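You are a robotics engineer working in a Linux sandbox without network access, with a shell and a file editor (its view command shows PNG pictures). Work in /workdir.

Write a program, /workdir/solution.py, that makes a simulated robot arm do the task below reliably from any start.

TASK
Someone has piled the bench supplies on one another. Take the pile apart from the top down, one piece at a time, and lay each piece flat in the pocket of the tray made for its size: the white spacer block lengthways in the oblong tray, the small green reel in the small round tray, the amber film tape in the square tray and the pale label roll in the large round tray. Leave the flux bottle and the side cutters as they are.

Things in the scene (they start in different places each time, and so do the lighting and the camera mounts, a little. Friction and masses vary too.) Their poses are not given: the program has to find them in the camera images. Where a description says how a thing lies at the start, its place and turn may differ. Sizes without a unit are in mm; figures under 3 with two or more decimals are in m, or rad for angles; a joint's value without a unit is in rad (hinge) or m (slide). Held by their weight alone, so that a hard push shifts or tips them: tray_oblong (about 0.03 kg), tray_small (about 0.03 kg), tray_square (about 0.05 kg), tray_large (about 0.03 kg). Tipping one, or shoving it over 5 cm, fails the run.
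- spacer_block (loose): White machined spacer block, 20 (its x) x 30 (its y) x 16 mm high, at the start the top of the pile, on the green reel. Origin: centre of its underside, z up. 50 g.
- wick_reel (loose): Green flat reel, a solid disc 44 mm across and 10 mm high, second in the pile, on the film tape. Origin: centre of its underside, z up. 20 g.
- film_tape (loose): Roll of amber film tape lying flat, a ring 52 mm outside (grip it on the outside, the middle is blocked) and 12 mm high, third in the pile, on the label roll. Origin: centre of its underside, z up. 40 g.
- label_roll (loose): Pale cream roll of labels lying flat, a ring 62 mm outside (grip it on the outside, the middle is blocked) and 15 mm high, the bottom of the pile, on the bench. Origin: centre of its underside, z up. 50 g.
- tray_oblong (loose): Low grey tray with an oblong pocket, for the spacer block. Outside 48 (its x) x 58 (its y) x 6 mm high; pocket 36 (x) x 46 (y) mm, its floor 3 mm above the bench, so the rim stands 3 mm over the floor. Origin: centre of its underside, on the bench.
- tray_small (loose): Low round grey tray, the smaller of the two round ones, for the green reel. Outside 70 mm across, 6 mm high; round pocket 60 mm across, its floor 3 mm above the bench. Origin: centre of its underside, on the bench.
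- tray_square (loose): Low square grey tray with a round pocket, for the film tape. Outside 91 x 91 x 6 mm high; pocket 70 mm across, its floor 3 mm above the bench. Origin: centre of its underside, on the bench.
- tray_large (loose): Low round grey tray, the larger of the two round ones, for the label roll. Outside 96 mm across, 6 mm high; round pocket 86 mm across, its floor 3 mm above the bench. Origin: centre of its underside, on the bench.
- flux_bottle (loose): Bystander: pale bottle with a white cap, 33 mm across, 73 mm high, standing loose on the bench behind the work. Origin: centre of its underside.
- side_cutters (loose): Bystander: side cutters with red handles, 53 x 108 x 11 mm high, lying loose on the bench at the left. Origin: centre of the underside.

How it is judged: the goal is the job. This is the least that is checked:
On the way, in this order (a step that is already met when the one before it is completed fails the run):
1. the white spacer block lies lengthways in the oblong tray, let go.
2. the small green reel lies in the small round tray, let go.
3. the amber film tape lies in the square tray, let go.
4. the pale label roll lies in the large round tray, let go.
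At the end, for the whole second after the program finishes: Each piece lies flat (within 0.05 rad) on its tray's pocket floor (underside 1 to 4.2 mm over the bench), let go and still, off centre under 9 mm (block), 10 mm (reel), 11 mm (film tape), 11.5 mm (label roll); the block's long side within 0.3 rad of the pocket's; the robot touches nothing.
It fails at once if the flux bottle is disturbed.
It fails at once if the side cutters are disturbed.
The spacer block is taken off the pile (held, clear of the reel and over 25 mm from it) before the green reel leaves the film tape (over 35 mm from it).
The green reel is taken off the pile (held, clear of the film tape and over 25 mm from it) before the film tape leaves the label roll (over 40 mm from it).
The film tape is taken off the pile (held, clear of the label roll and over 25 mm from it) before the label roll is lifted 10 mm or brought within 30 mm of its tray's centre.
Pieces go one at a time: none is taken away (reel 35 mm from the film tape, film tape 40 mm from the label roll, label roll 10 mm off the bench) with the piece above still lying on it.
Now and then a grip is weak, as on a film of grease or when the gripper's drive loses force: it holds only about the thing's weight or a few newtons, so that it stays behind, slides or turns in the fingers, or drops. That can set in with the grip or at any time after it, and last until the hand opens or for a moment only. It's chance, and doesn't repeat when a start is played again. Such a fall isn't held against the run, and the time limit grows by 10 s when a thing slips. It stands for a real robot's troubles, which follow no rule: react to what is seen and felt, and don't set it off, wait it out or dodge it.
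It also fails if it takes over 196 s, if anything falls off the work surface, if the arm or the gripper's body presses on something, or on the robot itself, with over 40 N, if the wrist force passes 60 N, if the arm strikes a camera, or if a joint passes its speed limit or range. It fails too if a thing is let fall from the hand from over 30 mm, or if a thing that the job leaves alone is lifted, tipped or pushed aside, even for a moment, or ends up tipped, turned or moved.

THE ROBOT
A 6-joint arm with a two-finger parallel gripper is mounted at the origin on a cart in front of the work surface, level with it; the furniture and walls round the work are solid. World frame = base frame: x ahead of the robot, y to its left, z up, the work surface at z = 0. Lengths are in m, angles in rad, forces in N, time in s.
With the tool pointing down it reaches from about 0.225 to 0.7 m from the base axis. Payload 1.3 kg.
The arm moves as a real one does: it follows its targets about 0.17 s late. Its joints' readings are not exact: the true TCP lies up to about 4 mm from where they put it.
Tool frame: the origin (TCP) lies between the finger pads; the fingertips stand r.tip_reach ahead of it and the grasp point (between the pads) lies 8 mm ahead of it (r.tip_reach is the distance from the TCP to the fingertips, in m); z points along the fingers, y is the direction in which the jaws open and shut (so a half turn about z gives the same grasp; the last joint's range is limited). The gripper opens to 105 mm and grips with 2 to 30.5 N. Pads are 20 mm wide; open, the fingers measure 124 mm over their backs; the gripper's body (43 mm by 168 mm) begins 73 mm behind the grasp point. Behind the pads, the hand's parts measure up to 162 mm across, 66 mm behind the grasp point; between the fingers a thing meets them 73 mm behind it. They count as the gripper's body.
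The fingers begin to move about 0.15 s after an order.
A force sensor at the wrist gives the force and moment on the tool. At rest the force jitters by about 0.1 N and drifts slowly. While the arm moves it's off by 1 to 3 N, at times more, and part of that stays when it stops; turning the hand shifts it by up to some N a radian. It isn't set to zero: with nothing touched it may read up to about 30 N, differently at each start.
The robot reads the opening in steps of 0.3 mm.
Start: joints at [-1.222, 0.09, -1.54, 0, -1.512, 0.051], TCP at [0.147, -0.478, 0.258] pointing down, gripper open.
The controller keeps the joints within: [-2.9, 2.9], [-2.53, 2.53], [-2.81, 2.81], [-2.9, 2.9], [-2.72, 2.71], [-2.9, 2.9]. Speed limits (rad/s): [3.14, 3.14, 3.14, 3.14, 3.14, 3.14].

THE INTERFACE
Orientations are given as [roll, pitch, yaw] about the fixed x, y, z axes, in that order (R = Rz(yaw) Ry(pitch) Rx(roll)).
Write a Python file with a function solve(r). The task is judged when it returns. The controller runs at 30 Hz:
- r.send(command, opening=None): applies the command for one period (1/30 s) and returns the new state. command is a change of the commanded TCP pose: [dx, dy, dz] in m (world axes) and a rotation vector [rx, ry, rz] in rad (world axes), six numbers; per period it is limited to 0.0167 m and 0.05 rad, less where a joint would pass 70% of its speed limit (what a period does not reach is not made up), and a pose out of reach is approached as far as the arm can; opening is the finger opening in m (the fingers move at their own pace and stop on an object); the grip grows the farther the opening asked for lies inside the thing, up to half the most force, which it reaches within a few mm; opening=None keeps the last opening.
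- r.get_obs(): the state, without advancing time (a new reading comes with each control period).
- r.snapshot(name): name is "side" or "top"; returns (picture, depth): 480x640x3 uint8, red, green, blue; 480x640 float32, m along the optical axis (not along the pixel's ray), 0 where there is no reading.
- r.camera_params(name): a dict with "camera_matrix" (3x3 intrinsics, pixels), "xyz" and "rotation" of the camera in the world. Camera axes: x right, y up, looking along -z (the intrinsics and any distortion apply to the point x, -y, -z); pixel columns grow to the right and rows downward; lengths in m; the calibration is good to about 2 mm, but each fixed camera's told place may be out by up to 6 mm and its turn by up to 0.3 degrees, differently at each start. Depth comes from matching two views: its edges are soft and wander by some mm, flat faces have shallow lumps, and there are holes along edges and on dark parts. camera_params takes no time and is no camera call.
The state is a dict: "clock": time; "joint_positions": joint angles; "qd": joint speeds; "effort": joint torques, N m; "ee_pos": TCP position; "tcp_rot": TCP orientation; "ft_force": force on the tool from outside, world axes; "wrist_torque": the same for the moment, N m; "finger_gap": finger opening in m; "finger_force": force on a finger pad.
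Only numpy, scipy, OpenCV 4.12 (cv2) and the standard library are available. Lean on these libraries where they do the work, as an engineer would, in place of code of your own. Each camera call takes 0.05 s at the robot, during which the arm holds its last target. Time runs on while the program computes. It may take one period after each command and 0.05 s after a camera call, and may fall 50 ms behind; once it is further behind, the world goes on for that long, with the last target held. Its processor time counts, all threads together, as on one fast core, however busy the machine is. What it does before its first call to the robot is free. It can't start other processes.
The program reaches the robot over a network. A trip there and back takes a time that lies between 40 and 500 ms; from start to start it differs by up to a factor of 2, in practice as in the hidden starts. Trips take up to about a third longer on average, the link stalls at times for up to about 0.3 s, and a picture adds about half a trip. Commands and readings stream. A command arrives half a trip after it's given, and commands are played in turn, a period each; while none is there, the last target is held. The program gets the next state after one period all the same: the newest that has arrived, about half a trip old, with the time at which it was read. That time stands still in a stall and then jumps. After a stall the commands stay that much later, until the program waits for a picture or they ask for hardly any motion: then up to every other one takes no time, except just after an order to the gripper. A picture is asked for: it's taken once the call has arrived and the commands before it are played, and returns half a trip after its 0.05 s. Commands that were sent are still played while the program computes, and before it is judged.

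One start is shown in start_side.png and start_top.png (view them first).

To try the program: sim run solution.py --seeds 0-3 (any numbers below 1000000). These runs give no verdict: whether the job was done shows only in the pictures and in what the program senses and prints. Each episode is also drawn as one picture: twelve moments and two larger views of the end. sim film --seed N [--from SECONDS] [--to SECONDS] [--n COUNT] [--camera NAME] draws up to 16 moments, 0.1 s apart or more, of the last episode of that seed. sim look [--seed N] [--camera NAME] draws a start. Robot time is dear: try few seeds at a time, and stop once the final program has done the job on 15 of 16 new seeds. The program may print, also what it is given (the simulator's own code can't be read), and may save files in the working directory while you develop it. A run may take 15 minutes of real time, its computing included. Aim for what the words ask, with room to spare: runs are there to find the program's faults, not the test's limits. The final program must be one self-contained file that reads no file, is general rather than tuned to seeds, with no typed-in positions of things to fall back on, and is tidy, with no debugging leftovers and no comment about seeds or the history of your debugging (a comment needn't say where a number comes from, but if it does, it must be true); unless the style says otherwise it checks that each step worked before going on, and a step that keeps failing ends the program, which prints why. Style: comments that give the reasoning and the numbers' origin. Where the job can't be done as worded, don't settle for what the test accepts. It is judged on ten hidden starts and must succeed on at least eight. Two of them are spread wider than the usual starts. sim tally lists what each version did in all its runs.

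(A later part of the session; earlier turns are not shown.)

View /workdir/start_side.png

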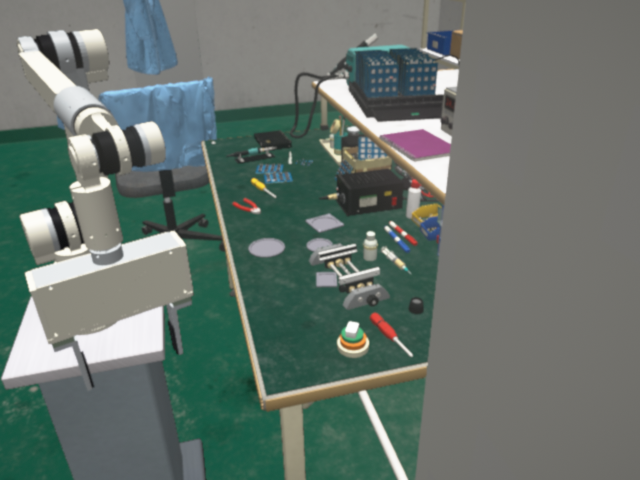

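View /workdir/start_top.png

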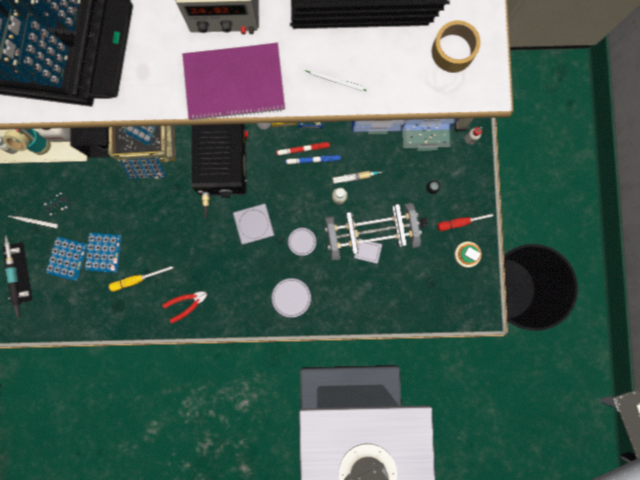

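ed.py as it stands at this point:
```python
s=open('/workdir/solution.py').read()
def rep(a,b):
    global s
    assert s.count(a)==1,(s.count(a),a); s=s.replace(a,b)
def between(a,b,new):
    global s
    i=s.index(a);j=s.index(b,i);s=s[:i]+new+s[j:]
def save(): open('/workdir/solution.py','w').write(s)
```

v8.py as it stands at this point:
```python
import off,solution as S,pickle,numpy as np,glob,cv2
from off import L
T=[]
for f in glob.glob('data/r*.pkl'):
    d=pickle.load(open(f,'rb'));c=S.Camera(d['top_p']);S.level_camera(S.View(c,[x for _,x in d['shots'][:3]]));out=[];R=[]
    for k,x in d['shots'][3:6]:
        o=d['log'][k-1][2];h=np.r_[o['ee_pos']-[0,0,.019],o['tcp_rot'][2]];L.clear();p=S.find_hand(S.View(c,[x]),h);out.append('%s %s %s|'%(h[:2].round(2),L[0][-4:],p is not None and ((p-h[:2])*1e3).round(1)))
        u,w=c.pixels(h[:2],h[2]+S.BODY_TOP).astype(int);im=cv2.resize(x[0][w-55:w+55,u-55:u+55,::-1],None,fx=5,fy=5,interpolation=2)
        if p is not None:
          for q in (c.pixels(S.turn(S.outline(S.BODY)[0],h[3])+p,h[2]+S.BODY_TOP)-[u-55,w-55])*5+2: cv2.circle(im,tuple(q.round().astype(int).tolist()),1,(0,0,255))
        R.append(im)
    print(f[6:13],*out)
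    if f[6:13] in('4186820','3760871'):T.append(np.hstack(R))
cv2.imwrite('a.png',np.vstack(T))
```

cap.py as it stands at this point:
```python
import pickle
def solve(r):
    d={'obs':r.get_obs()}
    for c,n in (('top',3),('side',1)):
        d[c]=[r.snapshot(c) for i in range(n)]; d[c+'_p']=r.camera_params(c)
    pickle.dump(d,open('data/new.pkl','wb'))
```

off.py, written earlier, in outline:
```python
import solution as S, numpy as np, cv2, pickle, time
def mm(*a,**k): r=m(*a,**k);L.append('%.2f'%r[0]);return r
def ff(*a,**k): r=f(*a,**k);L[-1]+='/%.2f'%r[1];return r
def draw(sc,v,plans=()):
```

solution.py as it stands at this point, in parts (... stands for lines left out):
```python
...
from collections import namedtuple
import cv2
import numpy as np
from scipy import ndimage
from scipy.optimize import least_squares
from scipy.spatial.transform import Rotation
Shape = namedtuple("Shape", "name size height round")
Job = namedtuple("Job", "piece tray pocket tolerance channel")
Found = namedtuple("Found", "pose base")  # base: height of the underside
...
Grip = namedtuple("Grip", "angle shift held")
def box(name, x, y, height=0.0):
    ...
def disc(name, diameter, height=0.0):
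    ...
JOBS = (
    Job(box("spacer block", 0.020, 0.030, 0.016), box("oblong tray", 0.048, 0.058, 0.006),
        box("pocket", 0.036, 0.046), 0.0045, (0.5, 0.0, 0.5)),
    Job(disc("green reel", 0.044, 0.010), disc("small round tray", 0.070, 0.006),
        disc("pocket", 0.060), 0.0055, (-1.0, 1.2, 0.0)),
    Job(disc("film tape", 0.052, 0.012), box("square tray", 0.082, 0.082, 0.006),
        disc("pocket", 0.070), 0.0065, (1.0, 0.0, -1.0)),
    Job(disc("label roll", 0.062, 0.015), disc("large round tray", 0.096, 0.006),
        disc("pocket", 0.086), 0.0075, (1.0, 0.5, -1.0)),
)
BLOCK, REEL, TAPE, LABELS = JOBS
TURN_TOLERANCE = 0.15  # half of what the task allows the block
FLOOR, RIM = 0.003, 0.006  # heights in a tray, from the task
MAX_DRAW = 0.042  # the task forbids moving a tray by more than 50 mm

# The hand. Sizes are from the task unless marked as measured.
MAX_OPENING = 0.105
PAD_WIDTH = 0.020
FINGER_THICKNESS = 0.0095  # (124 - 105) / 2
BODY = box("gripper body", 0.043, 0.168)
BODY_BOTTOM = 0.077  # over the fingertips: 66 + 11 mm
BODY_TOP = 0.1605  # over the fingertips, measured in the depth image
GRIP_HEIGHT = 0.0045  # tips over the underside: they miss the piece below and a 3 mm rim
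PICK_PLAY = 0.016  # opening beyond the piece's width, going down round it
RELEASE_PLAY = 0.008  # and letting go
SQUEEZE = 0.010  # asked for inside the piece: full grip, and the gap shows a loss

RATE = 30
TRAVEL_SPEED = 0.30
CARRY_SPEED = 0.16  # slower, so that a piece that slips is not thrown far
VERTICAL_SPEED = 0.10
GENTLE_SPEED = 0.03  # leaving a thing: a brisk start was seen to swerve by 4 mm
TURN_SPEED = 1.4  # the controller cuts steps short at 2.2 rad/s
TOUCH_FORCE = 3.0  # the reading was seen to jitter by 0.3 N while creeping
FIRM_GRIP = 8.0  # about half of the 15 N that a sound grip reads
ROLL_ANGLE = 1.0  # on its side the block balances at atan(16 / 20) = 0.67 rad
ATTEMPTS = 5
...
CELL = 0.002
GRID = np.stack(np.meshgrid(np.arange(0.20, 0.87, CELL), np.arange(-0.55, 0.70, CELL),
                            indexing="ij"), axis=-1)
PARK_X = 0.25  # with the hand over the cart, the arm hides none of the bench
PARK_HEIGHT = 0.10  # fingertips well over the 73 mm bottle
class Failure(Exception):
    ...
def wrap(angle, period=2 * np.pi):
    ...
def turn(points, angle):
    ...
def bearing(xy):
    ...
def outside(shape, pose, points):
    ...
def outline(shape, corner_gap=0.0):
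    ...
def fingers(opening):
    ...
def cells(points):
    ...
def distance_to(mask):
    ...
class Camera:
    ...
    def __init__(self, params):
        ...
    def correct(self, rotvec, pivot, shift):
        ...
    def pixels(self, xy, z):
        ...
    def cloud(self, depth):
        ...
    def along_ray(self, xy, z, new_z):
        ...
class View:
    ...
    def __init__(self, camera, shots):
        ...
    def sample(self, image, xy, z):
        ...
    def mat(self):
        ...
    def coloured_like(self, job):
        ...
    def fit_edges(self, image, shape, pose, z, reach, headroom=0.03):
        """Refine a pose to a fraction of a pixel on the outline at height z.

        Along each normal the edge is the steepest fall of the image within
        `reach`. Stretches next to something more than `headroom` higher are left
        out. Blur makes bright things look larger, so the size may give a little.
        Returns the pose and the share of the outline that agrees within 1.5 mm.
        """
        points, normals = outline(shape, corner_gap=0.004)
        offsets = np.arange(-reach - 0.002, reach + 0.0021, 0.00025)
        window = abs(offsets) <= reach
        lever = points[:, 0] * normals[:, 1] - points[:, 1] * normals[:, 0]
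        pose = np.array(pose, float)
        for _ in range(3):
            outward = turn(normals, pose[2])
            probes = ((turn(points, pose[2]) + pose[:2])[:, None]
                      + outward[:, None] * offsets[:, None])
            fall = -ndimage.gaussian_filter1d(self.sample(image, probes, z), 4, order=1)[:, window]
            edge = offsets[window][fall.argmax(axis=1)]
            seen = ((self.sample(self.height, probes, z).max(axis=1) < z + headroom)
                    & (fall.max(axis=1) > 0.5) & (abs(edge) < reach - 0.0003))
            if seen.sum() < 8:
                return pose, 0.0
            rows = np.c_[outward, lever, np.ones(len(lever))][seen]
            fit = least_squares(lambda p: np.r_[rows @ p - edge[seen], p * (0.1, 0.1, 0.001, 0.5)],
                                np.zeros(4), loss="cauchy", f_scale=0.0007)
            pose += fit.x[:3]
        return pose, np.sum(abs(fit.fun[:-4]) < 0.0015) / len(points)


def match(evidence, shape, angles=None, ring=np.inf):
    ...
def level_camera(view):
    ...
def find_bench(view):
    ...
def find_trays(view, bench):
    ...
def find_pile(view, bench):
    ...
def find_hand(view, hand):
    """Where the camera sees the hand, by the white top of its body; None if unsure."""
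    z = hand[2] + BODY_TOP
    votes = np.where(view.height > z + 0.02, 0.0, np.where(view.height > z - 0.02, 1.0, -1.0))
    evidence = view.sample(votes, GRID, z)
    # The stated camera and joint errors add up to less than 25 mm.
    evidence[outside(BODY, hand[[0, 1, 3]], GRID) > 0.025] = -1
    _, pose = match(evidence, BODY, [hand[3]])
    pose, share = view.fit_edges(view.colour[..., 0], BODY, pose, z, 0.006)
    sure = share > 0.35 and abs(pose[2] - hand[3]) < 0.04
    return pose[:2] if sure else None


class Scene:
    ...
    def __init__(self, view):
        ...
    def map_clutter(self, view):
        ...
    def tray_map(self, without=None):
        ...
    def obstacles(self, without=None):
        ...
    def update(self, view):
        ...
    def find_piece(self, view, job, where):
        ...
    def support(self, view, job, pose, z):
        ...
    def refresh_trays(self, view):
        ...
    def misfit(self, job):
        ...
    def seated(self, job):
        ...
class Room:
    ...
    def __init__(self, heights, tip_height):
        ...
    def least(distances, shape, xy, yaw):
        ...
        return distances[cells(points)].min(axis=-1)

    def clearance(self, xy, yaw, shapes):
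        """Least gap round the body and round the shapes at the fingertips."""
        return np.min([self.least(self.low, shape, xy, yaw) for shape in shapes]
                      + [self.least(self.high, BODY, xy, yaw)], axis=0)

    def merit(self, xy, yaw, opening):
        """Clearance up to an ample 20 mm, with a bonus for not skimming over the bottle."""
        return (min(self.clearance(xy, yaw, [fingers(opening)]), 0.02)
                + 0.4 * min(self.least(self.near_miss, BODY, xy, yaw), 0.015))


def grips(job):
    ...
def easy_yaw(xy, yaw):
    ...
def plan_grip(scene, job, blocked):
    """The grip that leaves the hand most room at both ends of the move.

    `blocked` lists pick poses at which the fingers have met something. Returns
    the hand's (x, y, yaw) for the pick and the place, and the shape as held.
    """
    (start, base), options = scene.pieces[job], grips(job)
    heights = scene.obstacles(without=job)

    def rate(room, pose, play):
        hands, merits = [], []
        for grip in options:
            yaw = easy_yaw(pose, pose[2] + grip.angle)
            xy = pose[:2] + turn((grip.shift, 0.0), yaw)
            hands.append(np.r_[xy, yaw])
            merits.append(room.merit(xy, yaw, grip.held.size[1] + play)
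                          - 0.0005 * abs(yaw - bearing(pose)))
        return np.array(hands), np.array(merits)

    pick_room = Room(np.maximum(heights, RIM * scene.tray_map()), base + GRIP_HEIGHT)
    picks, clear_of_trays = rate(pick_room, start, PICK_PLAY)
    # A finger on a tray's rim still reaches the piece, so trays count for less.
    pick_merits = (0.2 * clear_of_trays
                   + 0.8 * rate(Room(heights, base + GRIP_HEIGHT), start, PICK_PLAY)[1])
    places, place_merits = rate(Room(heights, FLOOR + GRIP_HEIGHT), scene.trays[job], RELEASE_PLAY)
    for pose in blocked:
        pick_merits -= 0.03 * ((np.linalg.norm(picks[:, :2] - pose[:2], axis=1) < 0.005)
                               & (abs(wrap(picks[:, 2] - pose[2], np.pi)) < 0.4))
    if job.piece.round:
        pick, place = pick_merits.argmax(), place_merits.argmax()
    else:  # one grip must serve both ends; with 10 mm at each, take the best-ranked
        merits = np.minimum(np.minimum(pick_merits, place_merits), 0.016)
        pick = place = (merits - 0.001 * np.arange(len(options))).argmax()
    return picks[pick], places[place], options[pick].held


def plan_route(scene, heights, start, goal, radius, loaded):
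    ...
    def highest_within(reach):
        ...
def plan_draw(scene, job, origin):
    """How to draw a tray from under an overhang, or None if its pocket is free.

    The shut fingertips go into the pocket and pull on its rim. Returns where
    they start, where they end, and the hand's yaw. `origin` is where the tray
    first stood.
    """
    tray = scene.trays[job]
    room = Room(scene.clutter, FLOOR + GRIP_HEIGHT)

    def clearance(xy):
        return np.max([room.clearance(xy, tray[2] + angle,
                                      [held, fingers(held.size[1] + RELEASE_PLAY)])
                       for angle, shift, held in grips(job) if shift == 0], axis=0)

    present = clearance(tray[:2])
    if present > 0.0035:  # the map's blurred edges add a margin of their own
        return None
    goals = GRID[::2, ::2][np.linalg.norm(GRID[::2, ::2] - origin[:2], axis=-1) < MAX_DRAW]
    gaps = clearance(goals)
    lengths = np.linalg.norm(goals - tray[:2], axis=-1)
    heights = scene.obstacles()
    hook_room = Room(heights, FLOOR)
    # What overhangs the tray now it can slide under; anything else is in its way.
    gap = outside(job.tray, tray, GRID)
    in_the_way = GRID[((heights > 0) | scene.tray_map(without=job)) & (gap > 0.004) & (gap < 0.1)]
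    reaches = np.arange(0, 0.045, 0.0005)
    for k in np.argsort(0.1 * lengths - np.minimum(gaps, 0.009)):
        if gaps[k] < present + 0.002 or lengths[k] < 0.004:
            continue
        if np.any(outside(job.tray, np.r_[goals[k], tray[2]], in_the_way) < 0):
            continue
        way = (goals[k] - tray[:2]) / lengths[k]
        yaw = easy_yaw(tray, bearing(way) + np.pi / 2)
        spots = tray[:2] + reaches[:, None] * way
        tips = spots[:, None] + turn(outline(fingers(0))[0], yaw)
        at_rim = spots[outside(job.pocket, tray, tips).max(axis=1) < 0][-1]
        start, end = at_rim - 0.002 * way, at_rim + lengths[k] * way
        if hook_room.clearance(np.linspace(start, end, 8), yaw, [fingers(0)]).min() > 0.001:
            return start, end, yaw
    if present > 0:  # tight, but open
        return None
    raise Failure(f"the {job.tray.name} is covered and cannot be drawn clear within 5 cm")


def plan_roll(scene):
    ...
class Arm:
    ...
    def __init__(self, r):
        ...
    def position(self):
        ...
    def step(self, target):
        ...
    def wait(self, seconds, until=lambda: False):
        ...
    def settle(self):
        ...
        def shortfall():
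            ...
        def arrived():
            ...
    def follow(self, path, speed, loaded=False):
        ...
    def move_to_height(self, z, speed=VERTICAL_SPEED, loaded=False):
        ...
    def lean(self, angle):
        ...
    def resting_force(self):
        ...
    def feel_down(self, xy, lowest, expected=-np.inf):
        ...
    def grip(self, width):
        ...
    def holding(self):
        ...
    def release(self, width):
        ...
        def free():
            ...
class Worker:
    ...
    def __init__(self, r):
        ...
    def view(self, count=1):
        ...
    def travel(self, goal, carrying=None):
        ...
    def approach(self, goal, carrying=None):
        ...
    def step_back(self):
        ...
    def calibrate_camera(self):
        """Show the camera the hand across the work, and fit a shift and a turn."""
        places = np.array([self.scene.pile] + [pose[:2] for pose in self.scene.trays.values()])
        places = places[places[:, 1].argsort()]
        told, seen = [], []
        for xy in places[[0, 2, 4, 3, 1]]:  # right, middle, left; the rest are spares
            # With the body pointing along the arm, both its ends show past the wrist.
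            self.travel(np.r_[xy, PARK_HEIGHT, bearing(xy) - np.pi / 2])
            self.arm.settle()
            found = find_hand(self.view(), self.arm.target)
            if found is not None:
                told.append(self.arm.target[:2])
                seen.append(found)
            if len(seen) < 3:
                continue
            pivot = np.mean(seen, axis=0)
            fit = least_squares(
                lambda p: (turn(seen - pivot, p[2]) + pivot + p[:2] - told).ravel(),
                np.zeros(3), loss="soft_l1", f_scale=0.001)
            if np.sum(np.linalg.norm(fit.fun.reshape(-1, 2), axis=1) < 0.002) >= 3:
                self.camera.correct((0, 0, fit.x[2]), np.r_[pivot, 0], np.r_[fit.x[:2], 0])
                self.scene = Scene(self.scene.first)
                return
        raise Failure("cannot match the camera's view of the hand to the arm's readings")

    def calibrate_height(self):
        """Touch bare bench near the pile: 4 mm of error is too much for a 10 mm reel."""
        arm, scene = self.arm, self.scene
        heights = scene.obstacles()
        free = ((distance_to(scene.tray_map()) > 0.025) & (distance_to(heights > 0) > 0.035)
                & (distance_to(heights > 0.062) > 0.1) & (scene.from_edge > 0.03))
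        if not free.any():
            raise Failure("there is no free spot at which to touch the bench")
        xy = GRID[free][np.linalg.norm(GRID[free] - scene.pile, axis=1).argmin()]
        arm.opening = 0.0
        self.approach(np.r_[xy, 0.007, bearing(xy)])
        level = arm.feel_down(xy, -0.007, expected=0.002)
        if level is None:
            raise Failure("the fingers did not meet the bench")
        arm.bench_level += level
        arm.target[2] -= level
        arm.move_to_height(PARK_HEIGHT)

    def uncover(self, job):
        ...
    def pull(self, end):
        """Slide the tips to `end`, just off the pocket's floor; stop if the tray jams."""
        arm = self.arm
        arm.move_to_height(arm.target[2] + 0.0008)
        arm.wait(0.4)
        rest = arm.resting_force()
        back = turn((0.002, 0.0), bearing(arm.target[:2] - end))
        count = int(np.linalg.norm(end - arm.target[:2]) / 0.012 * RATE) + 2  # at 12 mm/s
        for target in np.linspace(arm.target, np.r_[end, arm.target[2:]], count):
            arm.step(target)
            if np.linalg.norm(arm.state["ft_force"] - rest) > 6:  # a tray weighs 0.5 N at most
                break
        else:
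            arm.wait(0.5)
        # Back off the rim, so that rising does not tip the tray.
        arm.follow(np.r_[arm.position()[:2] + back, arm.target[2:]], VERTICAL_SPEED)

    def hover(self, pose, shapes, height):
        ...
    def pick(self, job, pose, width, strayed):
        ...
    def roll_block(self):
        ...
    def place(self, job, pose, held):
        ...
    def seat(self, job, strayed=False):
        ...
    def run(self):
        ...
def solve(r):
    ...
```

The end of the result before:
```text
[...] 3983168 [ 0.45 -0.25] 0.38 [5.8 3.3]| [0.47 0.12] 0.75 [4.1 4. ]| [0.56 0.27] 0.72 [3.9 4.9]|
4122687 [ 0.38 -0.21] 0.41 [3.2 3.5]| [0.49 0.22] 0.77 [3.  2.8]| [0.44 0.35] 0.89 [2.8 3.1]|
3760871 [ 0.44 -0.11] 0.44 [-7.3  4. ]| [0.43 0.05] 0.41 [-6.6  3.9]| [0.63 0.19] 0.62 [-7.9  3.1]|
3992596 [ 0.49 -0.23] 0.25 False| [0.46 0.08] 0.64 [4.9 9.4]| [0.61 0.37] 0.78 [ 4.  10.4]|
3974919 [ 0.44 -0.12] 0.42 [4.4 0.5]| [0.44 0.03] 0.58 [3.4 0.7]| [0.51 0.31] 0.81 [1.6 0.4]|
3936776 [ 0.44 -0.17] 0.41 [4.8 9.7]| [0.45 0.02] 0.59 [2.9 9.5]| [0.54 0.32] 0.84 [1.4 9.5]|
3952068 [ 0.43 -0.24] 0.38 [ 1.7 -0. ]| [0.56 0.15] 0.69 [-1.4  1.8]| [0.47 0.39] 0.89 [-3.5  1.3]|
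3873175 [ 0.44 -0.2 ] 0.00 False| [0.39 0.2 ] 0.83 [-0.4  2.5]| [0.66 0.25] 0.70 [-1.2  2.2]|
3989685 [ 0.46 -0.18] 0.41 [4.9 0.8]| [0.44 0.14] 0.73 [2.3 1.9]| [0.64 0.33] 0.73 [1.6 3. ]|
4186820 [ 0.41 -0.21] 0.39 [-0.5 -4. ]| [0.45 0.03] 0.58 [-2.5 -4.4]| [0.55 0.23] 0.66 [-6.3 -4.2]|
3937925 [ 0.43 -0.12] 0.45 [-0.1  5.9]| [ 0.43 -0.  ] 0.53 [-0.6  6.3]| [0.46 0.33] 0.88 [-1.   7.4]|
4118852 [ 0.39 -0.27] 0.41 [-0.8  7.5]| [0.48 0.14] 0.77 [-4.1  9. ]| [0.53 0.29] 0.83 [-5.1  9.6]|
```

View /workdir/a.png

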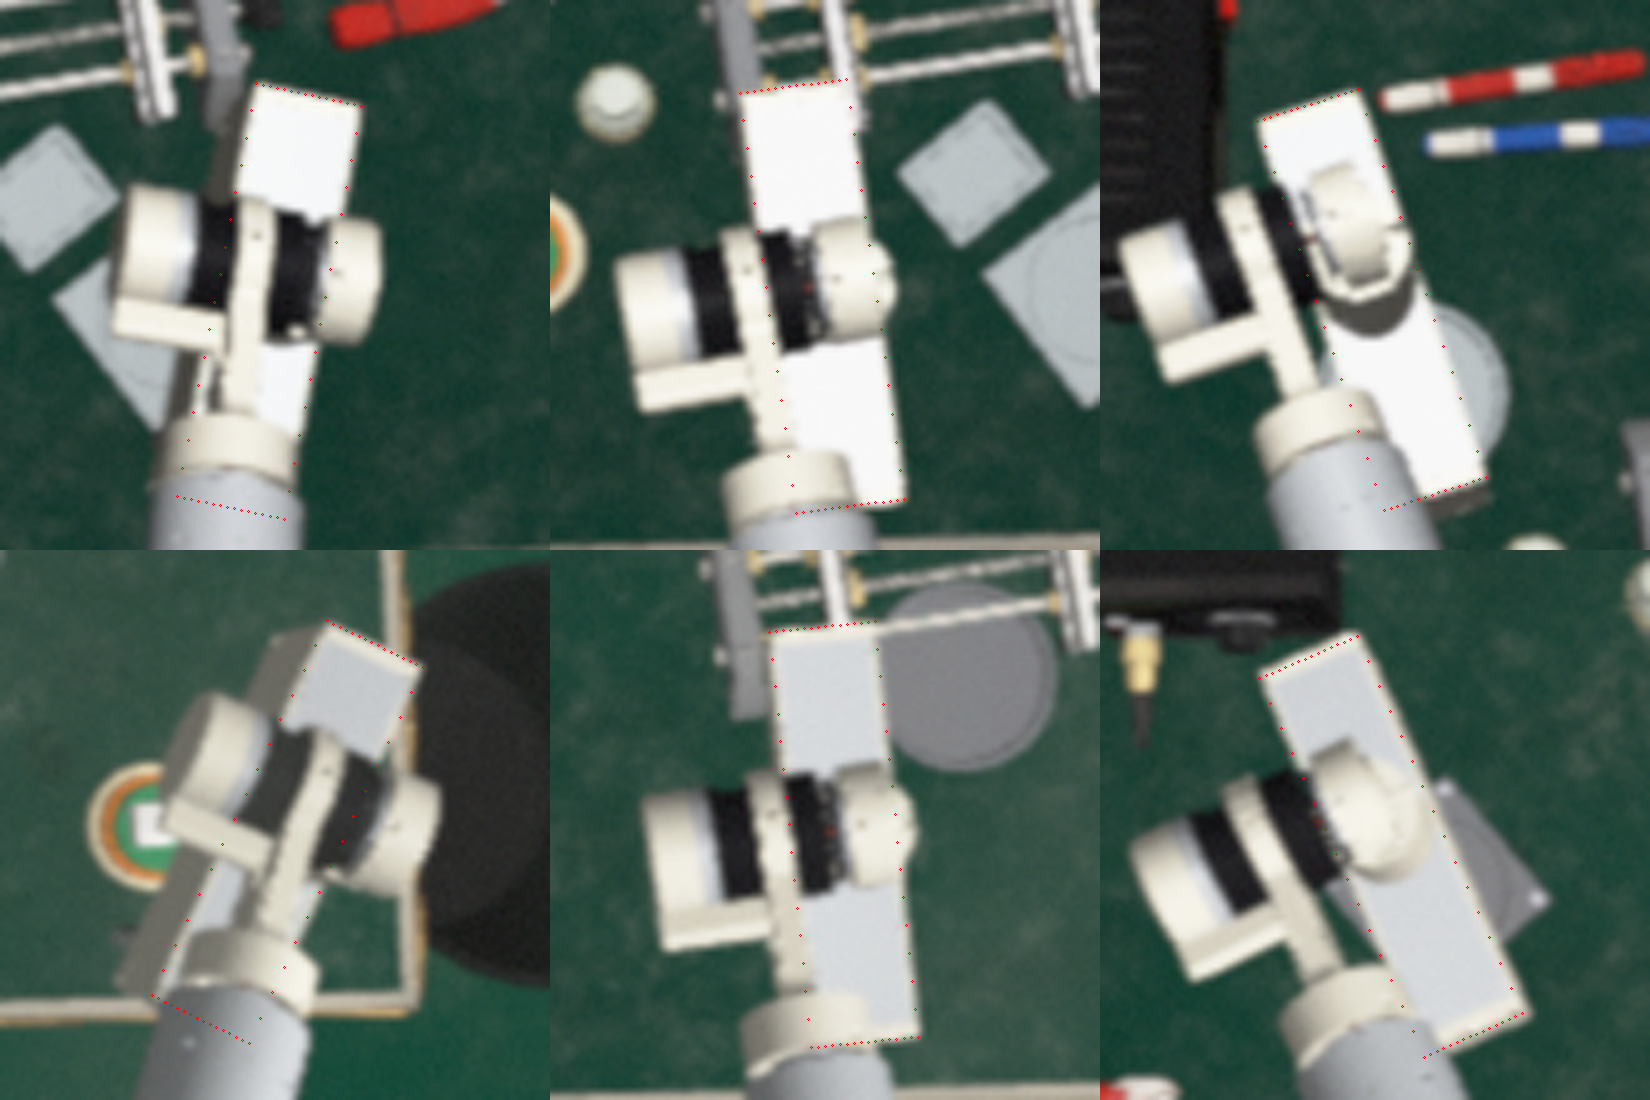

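```bash
cd /workdir; python3 - <<'E'
from ed import *
rep('loss="cauchy", f_scale=0.0007','loss="cauchy", f_scale=0.0015')
rep("BODY_TOP = 0.1605  # over the fingertips, measured in the depth image\n","BODY_TOP = 0.1605  # over the fingertips, measured in the depth image\nBODY_FACE = box(\"top of the body\", 0.0435, 0.170)  # as measured in the pictures\n")
rep("view.colour[..., 0], BODY, pose","view.colour[..., 0], BODY_FACE, pose")
rep('''            # With the body pointing along the arm, both its ends show past the wrist.
            self.travel(np.r_[xy, PARK_HEIGHT, bearing(xy) - np.pi / 2])
''','''            # Both ends of the body should show. They do when it points along the arm,
            # except well right of the camera, where the forearm covers the near one.
            twist = np.pi / 2 if xy[1] > self.camera.position[1] - 0.15 else 0.7
            self.travel(np.r_[xy, PARK_HEIGHT, bearing(xy) + twist])
''')
rep("        arm.move_to_height(arm.target[2] + 0.0008)\n","        arm.move_to_height(arm.target[2] + 0.0004)  # now 1.2 mm up, of the rim's 3 mm\n")
save()
E
python3 v8.py | grep '4186820\|3760871\|3873175'; python3 off.py | head -8; sim run solution.py --seeds 1000-1003
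```

```text
3760871 [ 0.44 -0.11] 0.42 [-8.   4.2]| [0.43 0.05] 0.44 [-6.8  3.8]| [0.63 0.19] 0.62 [-7.8  2.6]|
3873175 [ 0.44 -0.2 ] 0.23 False| [0.39 0.2 ] 0.83 [-0.4  2.5]| [0.66 0.25] 0.72 [-1.   1.8]|
4186820 [ 0.41 -0.21] 0.39 [-1.3 -3.7]| [0.45 0.03] 0.58 [-2.5 -4.7]| [0.55 0.23] 0.73 [-5.9 -5.1]|
0 0.90 0.73 0.89 0.97 0.97/1.00 0.90/1.00 0.89/1.00 0.54/0.44 0.74/1.00 0.52/0.94 0.59/1.00 0.92/1.00 t1.02 [0.037 0.027 0.015 0.   ]
   draw small round tray [-0.035  0.017] 0.15830771399999977
12 0.70 0.94 0.92 0.97 0.97/1.00 0.94/1.00 0.92/1.00 0.70/0.56 0.65/1.00 0.59/1.00 0.47/1.00 0.85/1.00 t1.03 [0.037 0.027 0.015 0.   ]
   draw oblong tray [-0.03  -0.001] 0.07727046800000004
19 0.92 0.93 0.62 0.97 0.97/1.00 0.93/1.00 0.92/1.00 0.62/0.61 0.72/1.00 0.53/1.00 0.46/1.00 0.84/1.00 t0.93 [0.037 0.027 0.015 0.   ]
   draw square tray [-0.037 -0.001] 0.28199644100000043
20 0.91 0.89 0.95 0.75 0.95/0.98 0.91/1.00 0.89/1.00 0.75/0.58 0.75/1.00 0.47/1.00 0.49/1.00 0.84/1.00 t1.03 [0.037 0.027 0.015 0.   ]
   draw large round tray [-0.015 -0.011] 0.34953825100000024
seed 1000: ran (113.24 s, 1.92 s of it while the program computed)
  peaks (forces smoothed over 0.04 s; joint_speed as a share of its limit): {'wrist_N': 11.66, 'joint_speed': 0.35}
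  printed:
    spacer block: set down; 1.0 mm and 0.02 rad from its place
    green reel: set down; 1.1 mm and 0.00 rad from its place
    film tape: set down; 1.4 mm and 0.00 rad from its place
    label roll: set down; 0.7 mm and 0.00 rad from its place
    Done: all four pieces lie in their trays.
seed 1001: ran (22.08 s, 1.12 s of it while the program computed)
  peaks (forces smoothed over 0.04 s; joint_speed as a share of its limit): {'wrist_N': 10.2, 'joint_speed': 0.43}
  printed:
    Stopped: the large round tray is covered and cannot be drawn clear within 5 cm.
seed 1002: ran (109.6 s, 1.8 s of it while the program computed)
  peaks (forces smoothed over 0.04 s; joint_speed as a share of its limit): {'wrist_N': 8.63, 'joint_speed': 0.45}
  printed:
    spacer block: set down; 2.0 mm and 0.01 rad from its place
    green reel: set down; 1.6 mm and 0.00 rad from its place
    film tape: set down; 0.6 mm and 0.00 rad from its place
    label roll: set down; 0.7 mm and 0.00 rad from its place
    Done: all four pieces lie in their trays.
seed 1003: ran (115.77 s, 2.4 s of it while the program computed)
  peaks (forces smoothed over 0.04 s; joint_speed as a share of its limit): {'wrist_N': 9.51, 'joint_speed': 0.46}
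  printed:
    large round tray: drawn 10 mm to free its pocket
    spacer block: set down; 1.2 mm and 0.01 rad from its place
    green reel: set down; 1.3 mm and 0.00 rad from its place
    film tape: set down; 0.2 mm and 0.00 rad from its place
    label roll: set down; 1.6 mm and 0.00 rad from its place
    Done: all four pieces lie in their trays.
seed 1000 drawn, picture: /workdir/pics/film_51_1000.png
seed 1001 drawn, picture: /workdir/pics/film_51_1001.png
seed 1002 drawn, picture: /workdir/pics/film_51_1002.png
seed 1003 drawn, picture: /workdir/pics/film_51_1003.png
4 run
```

```bash
cd /workdir; sim run cap.py --seeds 1001 | head -1; mv data/new.pkl data/s1001.pkl; cat > v9.py <<'E'
from off import *
d=pickle.load(open('data/s1001.pkl','rb'));c=S.Camera(d['top_p']);S.level_camera(S.View(c,d['top']));v=S.View(c,d['top']);sc=S.Scene(v);print(L)
j=S.LABELS;t=sc.trays[j];room=S.Room(sc.clutter,.0075);print(t)
g=t[:2]+np.moveaxis(np.mgrid[0:-13:-1,6:-7:-1],0,-1)*.004
print((np.max([room.clearance(g,a,[h,S.fingers(.07)]) for a,_,h in S.grips(j)],0)*1e3).round())
cv2.imwrite('a.png',cv2.resize(draw(sc,v).copy(),None,fx=2,fy=2))
E
python3 v9.py
```

View /workdir/a.png

```text
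seed 1001: ran (3.12 s)
['0.87', '0.94', '0.88', '0.69', '0.94/1.00', '0.88/1.00', '0.87/1.00', '0.61/0.44', '0.70/1.00', '0.53/1.00', '0.44/1.00', '0.78/1.00']
[ 0.558 -0.025 -0.   ]
[[ 0.  0.  0.  0.  0.  0.  0.  0.  0.  0.  0.  0.  0.]
 [ 0.  0.  0.  0.  0.  0.  0.  0.  0.  0.  0.  0.  0.]
 [ 0.  0.  0.  0.  0.  0.  0.  0.  0.  0.  0.  0.  0.]
 [ 0.  0.  0.  0.  0.  0.  0.  0.  0.  0.  0.  0.  0.]
 [ 0.  0.  0.  0.  0.  0.  0.  0.  0.  0.  0.  0.  0.]
 [ 0.  0.  0.  0.  0.  0.  0.  0.  0.  0.  0.  0.  0.]
 [ 0.  0.  0.  0.  0.  0.  0.  0.  0.  0.  0.  0.  0.]
 [ 0.  0.  0.  0.  0.  0.  0.  0.  0.  0.  0.  0.  0.]
 [ 0.  0.  0.  0.  0.  0.  0.  0.  0.  0.  0.  0.  0.]
 [ 0.  0.  0.  0.  0.  0.  0.  0.  0.  0.  0.  0.  0.]
 [ 0.  0.  0.  0.  0.  0.  0.  0.  2.  2.  3.  4.  4.]
 [ 0.  0.  0.  0.  0.  0.  0.  0.  4.  6.  6.  8.  8.]
 [ 0.  0.  0.  0.  0.  0.  0.  2.  6.  9. 10. 12. 12.]]
```

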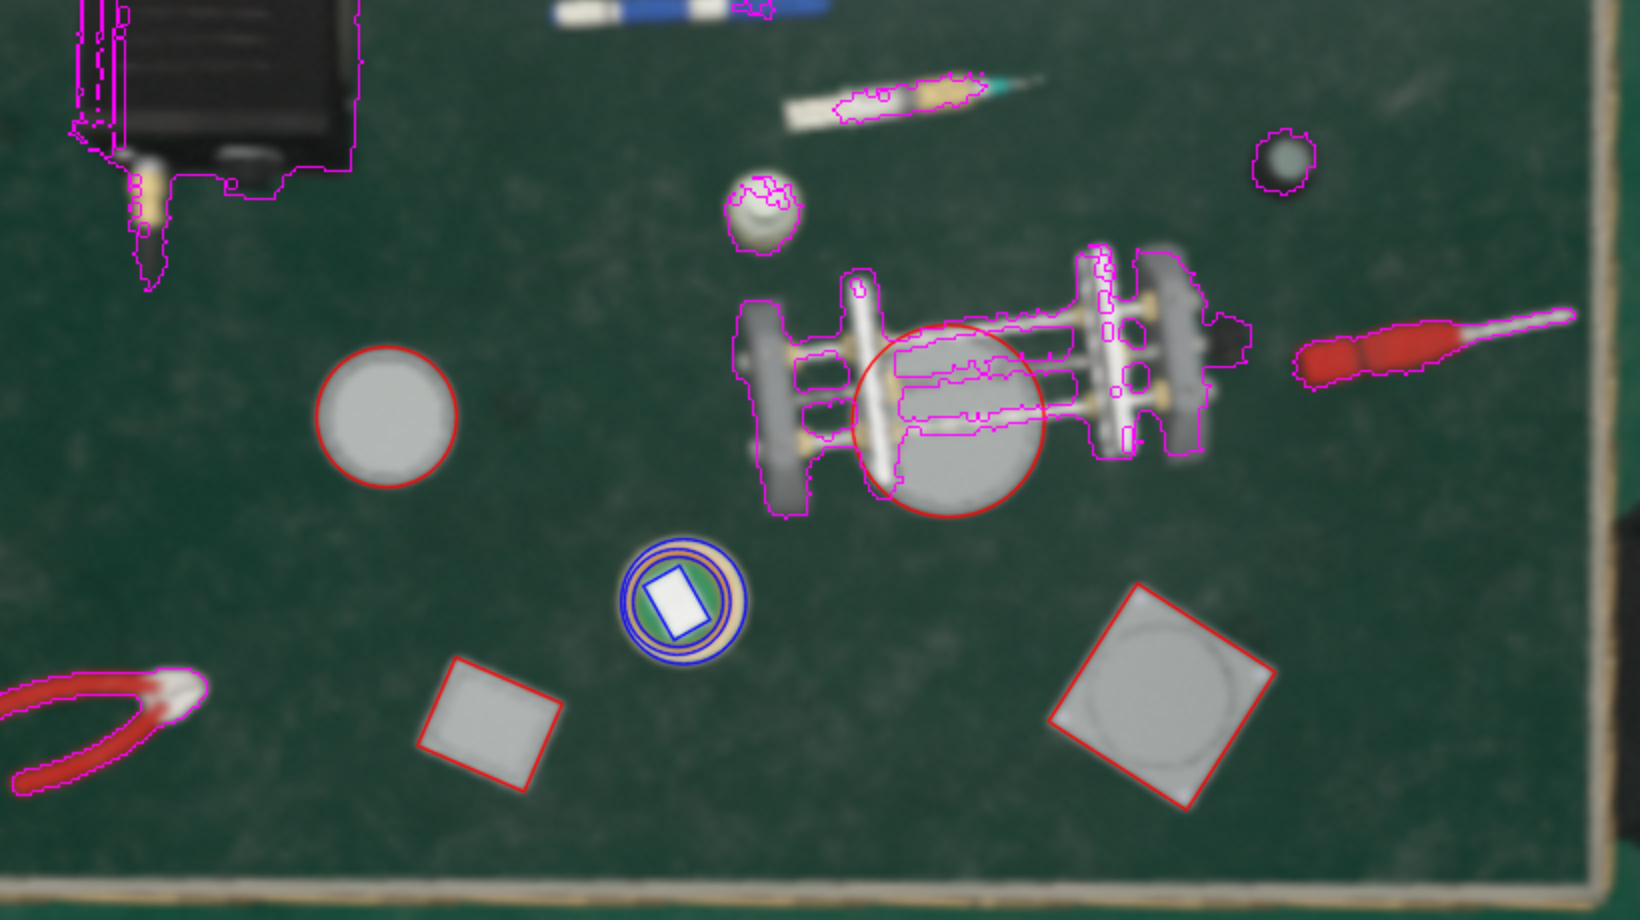

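```bash
cd /workdir; python3 - <<'E'
from ed import *
rep("MAX_DRAW = 0.042","MAX_DRAW = 0.045")
rep("TURN_TOLERANCE = 0.15","AIM_MARGIN = 0.0025  # an off-centre aim stays this far inside the tolerance\nTURN_TOLERANCE = 0.15")
rep('''    def merit(self''','''    def landing(self, job, xy, yaw):
        """Clearance for setting a piece down at (xy, yaw) with the best centred grip."""
        return np.max([self.clearance(xy, yaw + angle, [held, fingers(held.size[1] + RELEASE_PLAY)])
                       for angle, shift, held in grips(job) if shift == 0], axis=0)

    def aim(self, job, tray):
        """(pose, clearance) for a piece in its tray: centred, unless clutter is close."""
        ring = outline(disc("play", 2 * (job.tolerance - AIM_MARGIN)))[0][::3]
        offsets = np.vstack([(0, 0), ring / 2, ring])
        gaps = self.landing(job, tray[:2] + offsets, tray[2])
        best = (np.minimum(gaps, 0.006) - 0.3 * np.linalg.norm(offsets, axis=1)).argmax()
        return np.r_[tray[:2] + offsets[best], tray[2]], gaps[best]

    def merit(self''')
rep("""    places, place_merits = rate(Room(heights, FLOOR + GRIP_HEIGHT), scene.trays[job], RELEASE_PLAY)
""","""    place_room = Room(heights, FLOOR + GRIP_HEIGHT)
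    places, place_merits = rate(place_room, place_room.aim(job, scene.trays[job])[0], RELEASE_PLAY)
""")
between("\n    def clearance(xy):","    heights = scene.obstacles()\n    hook",'''    present = room.aim(job, tray)[1]
    if present > 0.005:
        return None
    goals = GRID[::2, ::2][np.linalg.norm(GRID[::2, ::2] - origin[:2], axis=-1) < MAX_DRAW]
    goals = goals[np.linalg.norm(goals - tray[:2], axis=1) > 0.006]
    lengths = np.linalg.norm(goals - tray[:2], axis=1)
    ways = (goals - tray[:2]) / lengths[:, None]
    # Room at the centre is best; failing that, the piece can land a little further out.
    centred = room.landing(job, goals, tray[2])
    gaps = np.maximum(centred,
                      room.landing(job, goals + (job.tolerance - AIM_MARGIN) * ways, tray[2]))
''')
rep("np.argsort(0.1 * lengths - np.minimum(gaps, 0.009))","np.argsort(0.2 * lengths - np.minimum(gaps, 0.009) - np.minimum(centred, 0.008))")
rep("if gaps[k] < present + 0.002 or lengths[k] < 0.004:","if gaps[k] < present + 0.002:")
rep("way = (goals[k] - tray[:2]) / lengths[k]","way = ways[k]")
save()
E
awk 'length>100' solution.py; python3 off.py | grep -B1 draw | cut -c1-50; sim run solution.py --seeds 1001,0,53
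```

```text
0 0.90 0.73 0.89 0.97 0.97/1.00 0.90/1.00 0.89/1.0
   draw small round tray [-0.035  0.017] 0.2908219
12 0.70 0.94 0.92 0.97 0.97/1.00 0.94/1.00 0.92/1.
   draw oblong tray [-0.026 -0.005] 0.095021526000
19 0.92 0.93 0.62 0.97 0.97/1.00 0.93/1.00 0.92/1.
   draw square tray [-0.033 -0.001] 0.452266195
20 0.91 0.89 0.95 0.75 0.95/0.98 0.91/1.00 0.89/1.
   draw large round tray [-0.015 -0.002] 0.5411744
--
53 0.81 0.94 0.85 0.96 0.96/1.00 0.94/1.00 0.85/1.
   draw oblong tray [-0.008 -0.007] 0.101391429999
--
37 0.86 0.92 0.79 0.81 0.92/1.00 0.86/1.00 0.81/0.
   draw large round tray [-0.011 -0.007] 0.4658034
seed 1001: ran (128.17 s, 2.56 s of it while the program computed)
  peaks (forces smoothed over 0.04 s; joint_speed as a share of its limit): {'wrist_N': 10.43, 'joint_speed': 0.45}
  printed:
    large round tray: drawn 43 mm to free its pocket
    spacer block: set down; 1.1 mm and 0.00 rad from its place
    green reel: set down; 0.5 mm and 0.00 rad from its place
    film tape: set down; 1.2 mm and 0.00 rad from its place
    label roll: set down; 3.2 mm and 0.00 rad from its place
    Done: all four pieces lie in their trays.
seed 0: ran (140.92 s, 2.34 s of it while the program computed)
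  peaks (forces smoothed over 0.04 s; joint_speed as a share of its limit): {'wrist_N': 12.53, 'joint_speed': 0.46}
  printed:
    small round tray: drawn 37 mm to free its pocket
    spacer block: set down; 0.8 mm and 0.00 rad from its place
    green reel: set down; 1.3 mm and 0.00 rad from its place
    film tape: set down; 1.2 mm and 0.00 rad from its place
    label roll: set down; 0.8 mm and 0.00 rad from its place
    Done: all four pieces lie in their trays.
seed 53: ran (128.29 s, 3.05 s of it while the program computed)
  peaks (forces smoothed over 0.04 s; joint_speed as a share of its limit): {'wrist_N': 11.24, 'joint_speed': 0.46}
  printed:
    oblong tray: drawn 6 mm to free its pocket
    spacer block: set down; 1.9 mm and 0.01 rad from its place
    green reel: set down; 0.9 mm and 0.00 rad from its place
    film tape: set down; 0.9 mm and 0.00 rad from its place
    label roll: set down; 0.5 mm and 0.00 rad from its place
    Done: all four pieces lie in their trays.
seed 0 drawn, picture: /workdir/pics/film_55_0.png
seed 53 drawn, picture: /workdir/pics/film_55_53.png
seed 1001 drawn, picture: /workdir/pics/film_55_1001.png
3 run
```

```bash
cd /workdir; sim run solution.py --seeds 2000-2007 | grep -v 'printed\|drawn, pic' | sed 's/(forces.*limit)//; s/ from its place//'
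```

```text
seed 2000: ran (114.91 s, 1.66 s of it while the program computed)
  peaks : {'wrist_N': 10.77, 'joint_speed': 0.44}
    spacer block: set down; 3.2 mm and 0.00 rad
    green reel: set down; 0.7 mm and 0.00 rad
    film tape: set down; 0.5 mm and 0.00 rad
    label roll: set down; 2.2 mm and 0.00 rad
    Done: all four pieces lie in their trays.
seed 2001: ran (108.62 s, 1.84 s of it while the program computed)
  peaks : {'wrist_N': 10.42, 'joint_speed': 0.44}
    spacer block: set down; 1.2 mm and 0.02 rad
    green reel: set down; 1.5 mm and 0.00 rad
    film tape: set down; 1.0 mm and 0.00 rad
    label roll: set down; 2.3 mm and 0.00 rad
    Done: all four pieces lie in their trays.
seed 2002: ran (102.47 s, 2.12 s of it while the program computed)
  peaks : {'wrist_N': 8.99, 'joint_speed': 0.45}
    spacer block: set down; 1.0 mm and 0.02 rad
    green reel: set down; 2.0 mm and 0.00 rad
    film tape: set down; 0.4 mm and 0.00 rad
    label roll: set down; 2.1 mm and 0.00 rad
    Done: all four pieces lie in their trays.
seed 2003: ran (103.77 s, 1.75 s of it while the program computed)
  peaks : {'wrist_N': 9.64, 'joint_speed': 0.45}
    spacer block: set down; 1.3 mm and 0.00 rad
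    green reel: set down; 1.6 mm and 0.00 rad
    film tape: set down; 1.2 mm and 0.00 rad
    label roll: set down; 2.0 mm and 0.00 rad
    Done: all four pieces lie in their trays.
seed 2004: ran (101.68 s, 1.68 s of it while the program computed)
  peaks : {'wrist_N': 11.59, 'joint_speed': 0.43}
    spacer block: set down; 0.5 mm and 0.02 rad
    green reel: set down; 0.3 mm and 0.00 rad
    film tape: set down; 0.7 mm and 0.00 rad
    label roll: set down; 1.2 mm and 0.00 rad
    Done: all four pieces lie in their trays.
seed 2005: ran (116.1 s, 2.3 s of it while the program computed)
  peaks : {'wrist_N': 11.23, 'joint_speed': 0.45}
    spacer block: set down; 1.9 mm and 0.01 rad
    green reel: set down; 0.3 mm and 0.00 rad
    film tape: set down; 1.4 mm and 0.00 rad
    label roll: set down; 1.3 mm and 0.00 rad
    Done: all four pieces lie in their trays.
seed 2006: ran (100.78 s, 1.88 s of it while the program computed)
  peaks : {'wrist_N': 9.51, 'joint_speed': 0.44}
    spacer block: set down; 2.8 mm and 0.07 rad
    green reel: set down; 0.8 mm and 0.00 rad
    film tape: set down; 1.1 mm and 0.00 rad
    label roll: set down; 1.1 mm and 0.00 rad
    Done: all four pieces lie in their trays.
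seed 2007: ran (107.56 s, 2.17 s of it while the program computed)
  peaks : {'wrist_N': 9.47, 'joint_speed': 0.46}
    spacer block: set down; 1.6 mm and 0.01 rad
    green reel: set down; 1.3 mm and 0.00 rad
    film tape: set down; 0.3 mm and 0.00 rad
    label roll: set down; 0.7 mm and 0.00 rad
    Done: all four pieces lie in their trays.
8 run
```

```bash
cd /workdir; sim run solution.py --seeds 2008-2015 | grep -v 'printed\|drawn, pic' | sed 's/(forces.*limit)//; s/ from its place//'; python3 -c "
import cv2,glob,numpy as np
T=[]
for s in range(2000,2016):
    t=cv2.resize(cv2.imread(glob.glob(f'pics/film_*_{s}.png')[0])[800:1000,110:490],(500,263),interpolation=2);cv2.putText(t,str(s),(3,255),0,.6,(0,255,255),2);T.append(t)
cv2.imwrite('a.png',np.vstack([np.hstack(T[i:i+4]) for i in range(0,16,4)]))"; sim tally | tail -12
```

View /workdir/a.png

```text
seed 2008: ran (96.42 s, 2.19 s of it while the program computed)
  peaks : {'wrist_N': 9.35, 'joint_speed': 0.44}
    spacer block: set down; 0.3 mm and 0.01 rad
    green reel: set down; 0.1 mm and 0.00 rad
    film tape: set down; 1.1 mm and 0.00 rad
    label roll: set down; 1.0 mm and 0.00 rad
    Done: all four pieces lie in their trays.
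seed 2009: ran (114.63 s, 1.94 s of it while the program computed)
  peaks : {'wrist_N': 12.14, 'joint_speed': 0.42}
    spacer block: set down; 0.9 mm and 0.06 rad
    green reel: set down; 1.2 mm and 0.00 rad
    film tape: set down; 0.8 mm and 0.00 rad
    label roll: set down; 0.8 mm and 0.00 rad
    Done: all four pieces lie in their trays.
seed 2010: ran (117.47 s, 1.97 s of it while the program computed)
  peaks : {'wrist_N': 11.63, 'joint_speed': 0.44}
    spacer block: set down; 1.2 mm and 0.01 rad
    green reel: set down; 1.6 mm and 0.00 rad
    film tape: set down; 0.4 mm and 0.00 rad
    label roll: set down; 0.8 mm and 0.00 rad
    Done: all four pieces lie in their trays.
seed 2011: ran (121.06 s, 2.31 s of it while the program computed)
  peaks : {'wrist_N': 9.86, 'joint_speed': 0.45}
    oblong tray: drawn 16 mm to free its pocket
    spacer block: set down; 0.4 mm and 0.13 rad
    green reel: set down; 0.9 mm and 0.00 rad
    film tape: set down; 0.6 mm and 0.00 rad
    label roll: set down; 2.0 mm and 0.00 rad
    Done: all four pieces lie in their trays.
seed 2012: ran (105.0 s, 2.16 s of it while the program computed)
  peaks : {'wrist_N': 9.63, 'joint_speed': 0.44}
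    spacer block: set down; 0.3 mm and 0.00 rad
    green reel: set down; 1.4 mm and 0.00 rad
    film tape: set down; 1.4 mm and 0.00 rad
    label roll: set down; 0.4 mm and 0.00 rad
    Done: all four pieces lie in their trays.
seed 2013: ran (106.79 s, 2.27 s of it while the program computed)
  peaks : {'wrist_N': 9.95, 'joint_speed': 0.42}
    spacer block: set down; 2.6 mm and 0.00 rad
    green reel: set down; 1.5 mm and 0.00 rad
    film tape: set down; 3.5 mm and 0.00 rad
    label roll: set down; 0.7 mm and 0.00 rad
    Done: all four pieces lie in their trays.
seed 2014: ran (104.37 s, 1.97 s of it while the program computed)
  peaks : {'wrist_N': 10.4, 'joint_speed': 0.43}
    spacer block: set down; 1.6 mm and 0.02 rad
    green reel: set down; 1.2 mm and 0.00 rad
    film tape: set down; 0.5 mm and 0.00 rad
    label roll: set down; 0.2 mm and 0.00 rad
    Done: all four pieces lie in their trays.
seed 2015: ran (124.02 s, 1.94 s of it while the program computed)
  peaks : {'wrist_N': 8.66, 'joint_speed': 0.45}
    spacer block: the grip was weak or of the wrong width; 364.0 mm and 0.28 rad
    spacer block: set down; 1.0 mm and 0.00 rad
    green reel: set down; 2.8 mm and 0.00 rad
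    film tape: set down; 2.1 mm and 0.00 rad
    label roll: set down; 2.8 mm and 0.00 rad
    Done: all four pieces lie in their trays.
8 run
version 3, cap.py: 13 runs, on seeds 12,18-20,24,27,33,37,47,53-55,1001; peak wrist force 0 N, highest fall 0 mm, largest shift of a thing to be left alone 0 mm
version 4, cap3.py: 1 runs, on seeds 19; peak wrist force 8 N, highest fall 0 mm, largest shift of a thing to be left alone 0 mm
version 5, dev.py: 5 runs, on seeds 0-1,19,24,27; peak wrist force 14 N, highest fall 0 mm, largest shift of a thing to be left alone 0 mm
version 6, dev.py: 3 runs, on seeds 12,27,54; peak wrist force 14 N, highest fall 0 mm, largest shift of a thing to be left alone 0 mm
version 7, drop.py: 4 runs, on seeds 2-5; peak wrist force 14 N, highest fall 55 mm, largest shift of a thing to be left alone 0 mm
version 8, drop.py: 3 runs, on seeds 3-4,6; peak wrist force 15 N, highest fall 23 mm, largest shift of a thing to be left alone 0 mm
version 9, drop.py: 2 runs, on seeds 1,6; peak wrist force 13 N, highest fall 1 mm, largest shift of a thing to be left alone 0 mm
version 10, drop.py: 2 runs, on seeds 1,6; peak wrist force 13 N, highest fall 3 mm, largest shift of a thing to be left alone 0 mm
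version 11, drop.py: 2 runs, on seeds 1,6; peak wrist force 13 N, highest fall 3 mm, largest shift of a thing to be left alone 0 mm
version 12, dev.py: 4 runs, on seeds 20,33,47,55; peak wrist force 14 N, highest fall 0 mm, largest shift of a thing to be left alone 0 mm
version 13, solution.py: 4 runs, on seeds 1000-1003; peak wrist force 12 N, highest fall 0 mm, largest shift of a thing to be left alone 0 mm
version 14, solution.py as it stands: 19 runs, on seeds 0,53,1001,2000-2015; peak wrist force 12 N, highest fall 0 mm, largest shift of a thing to be left alone 0 mm
```

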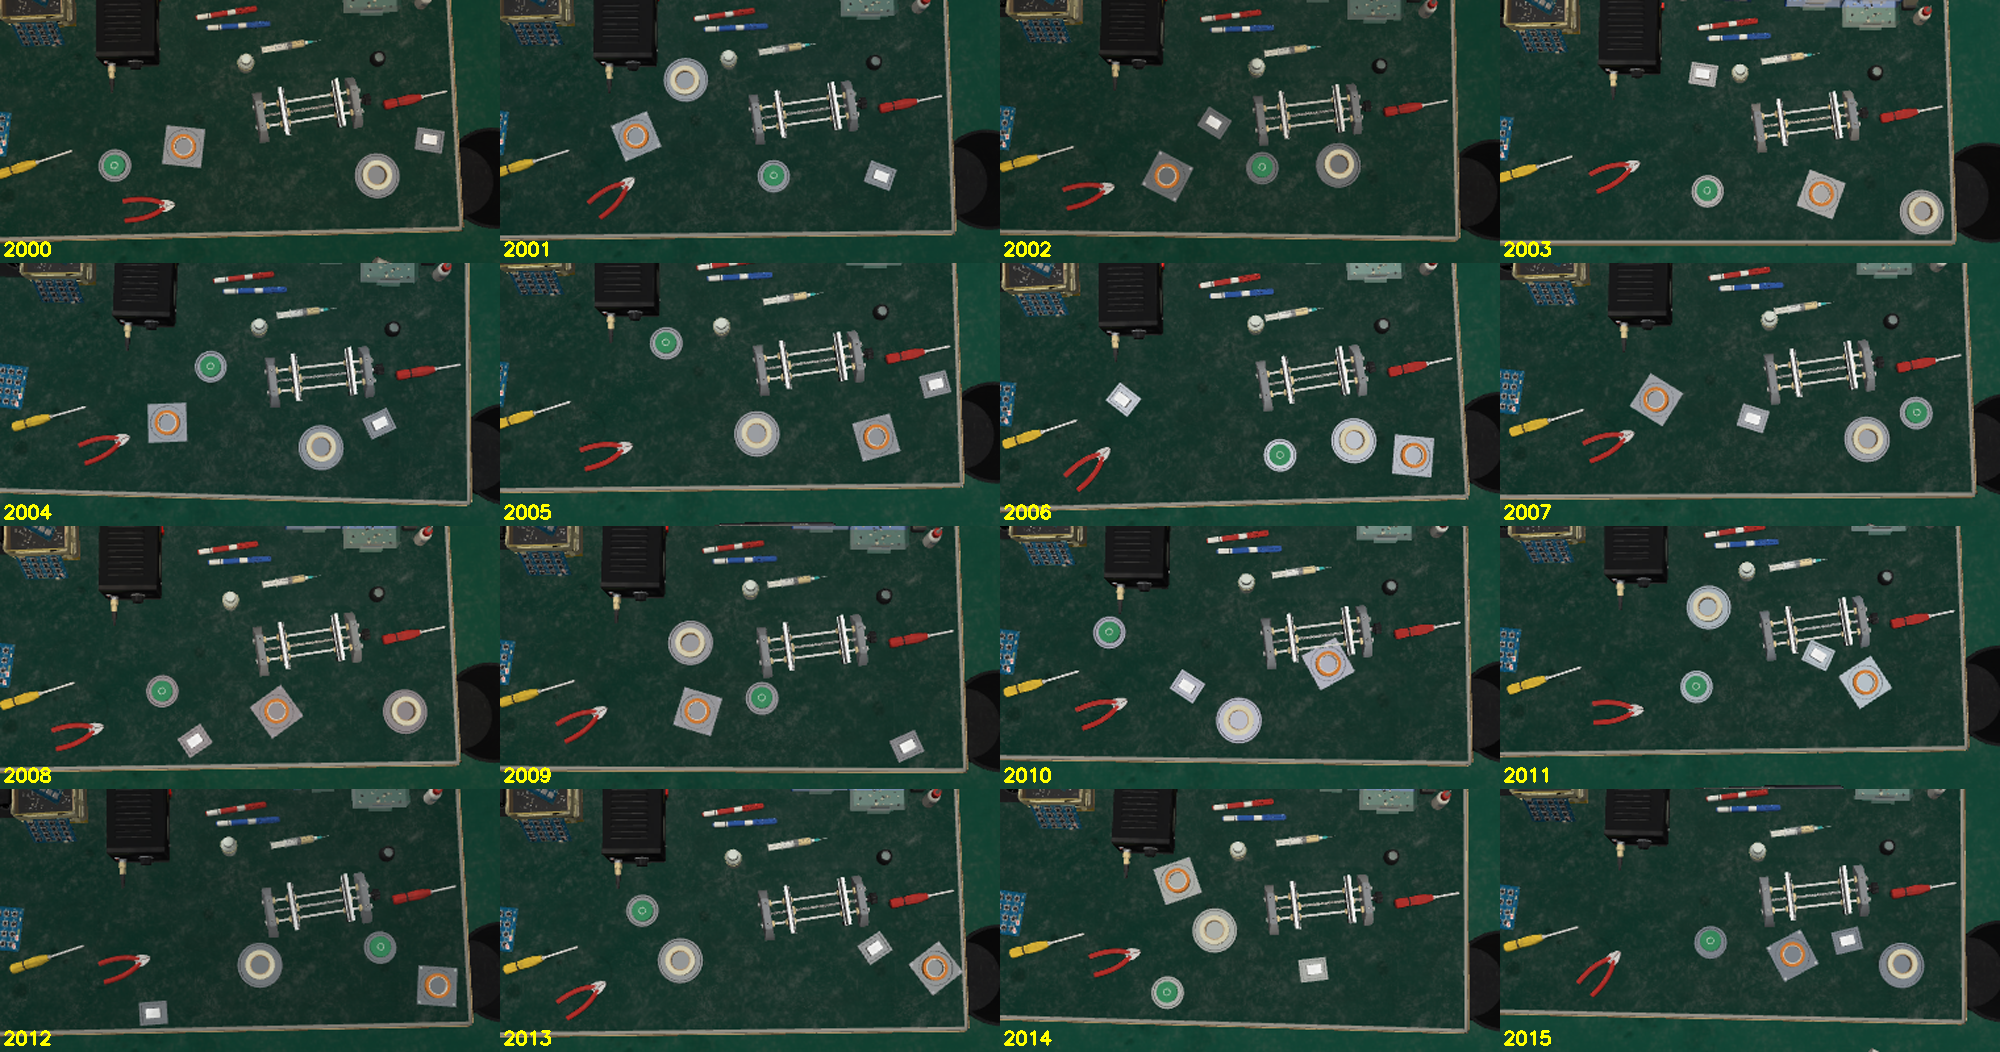

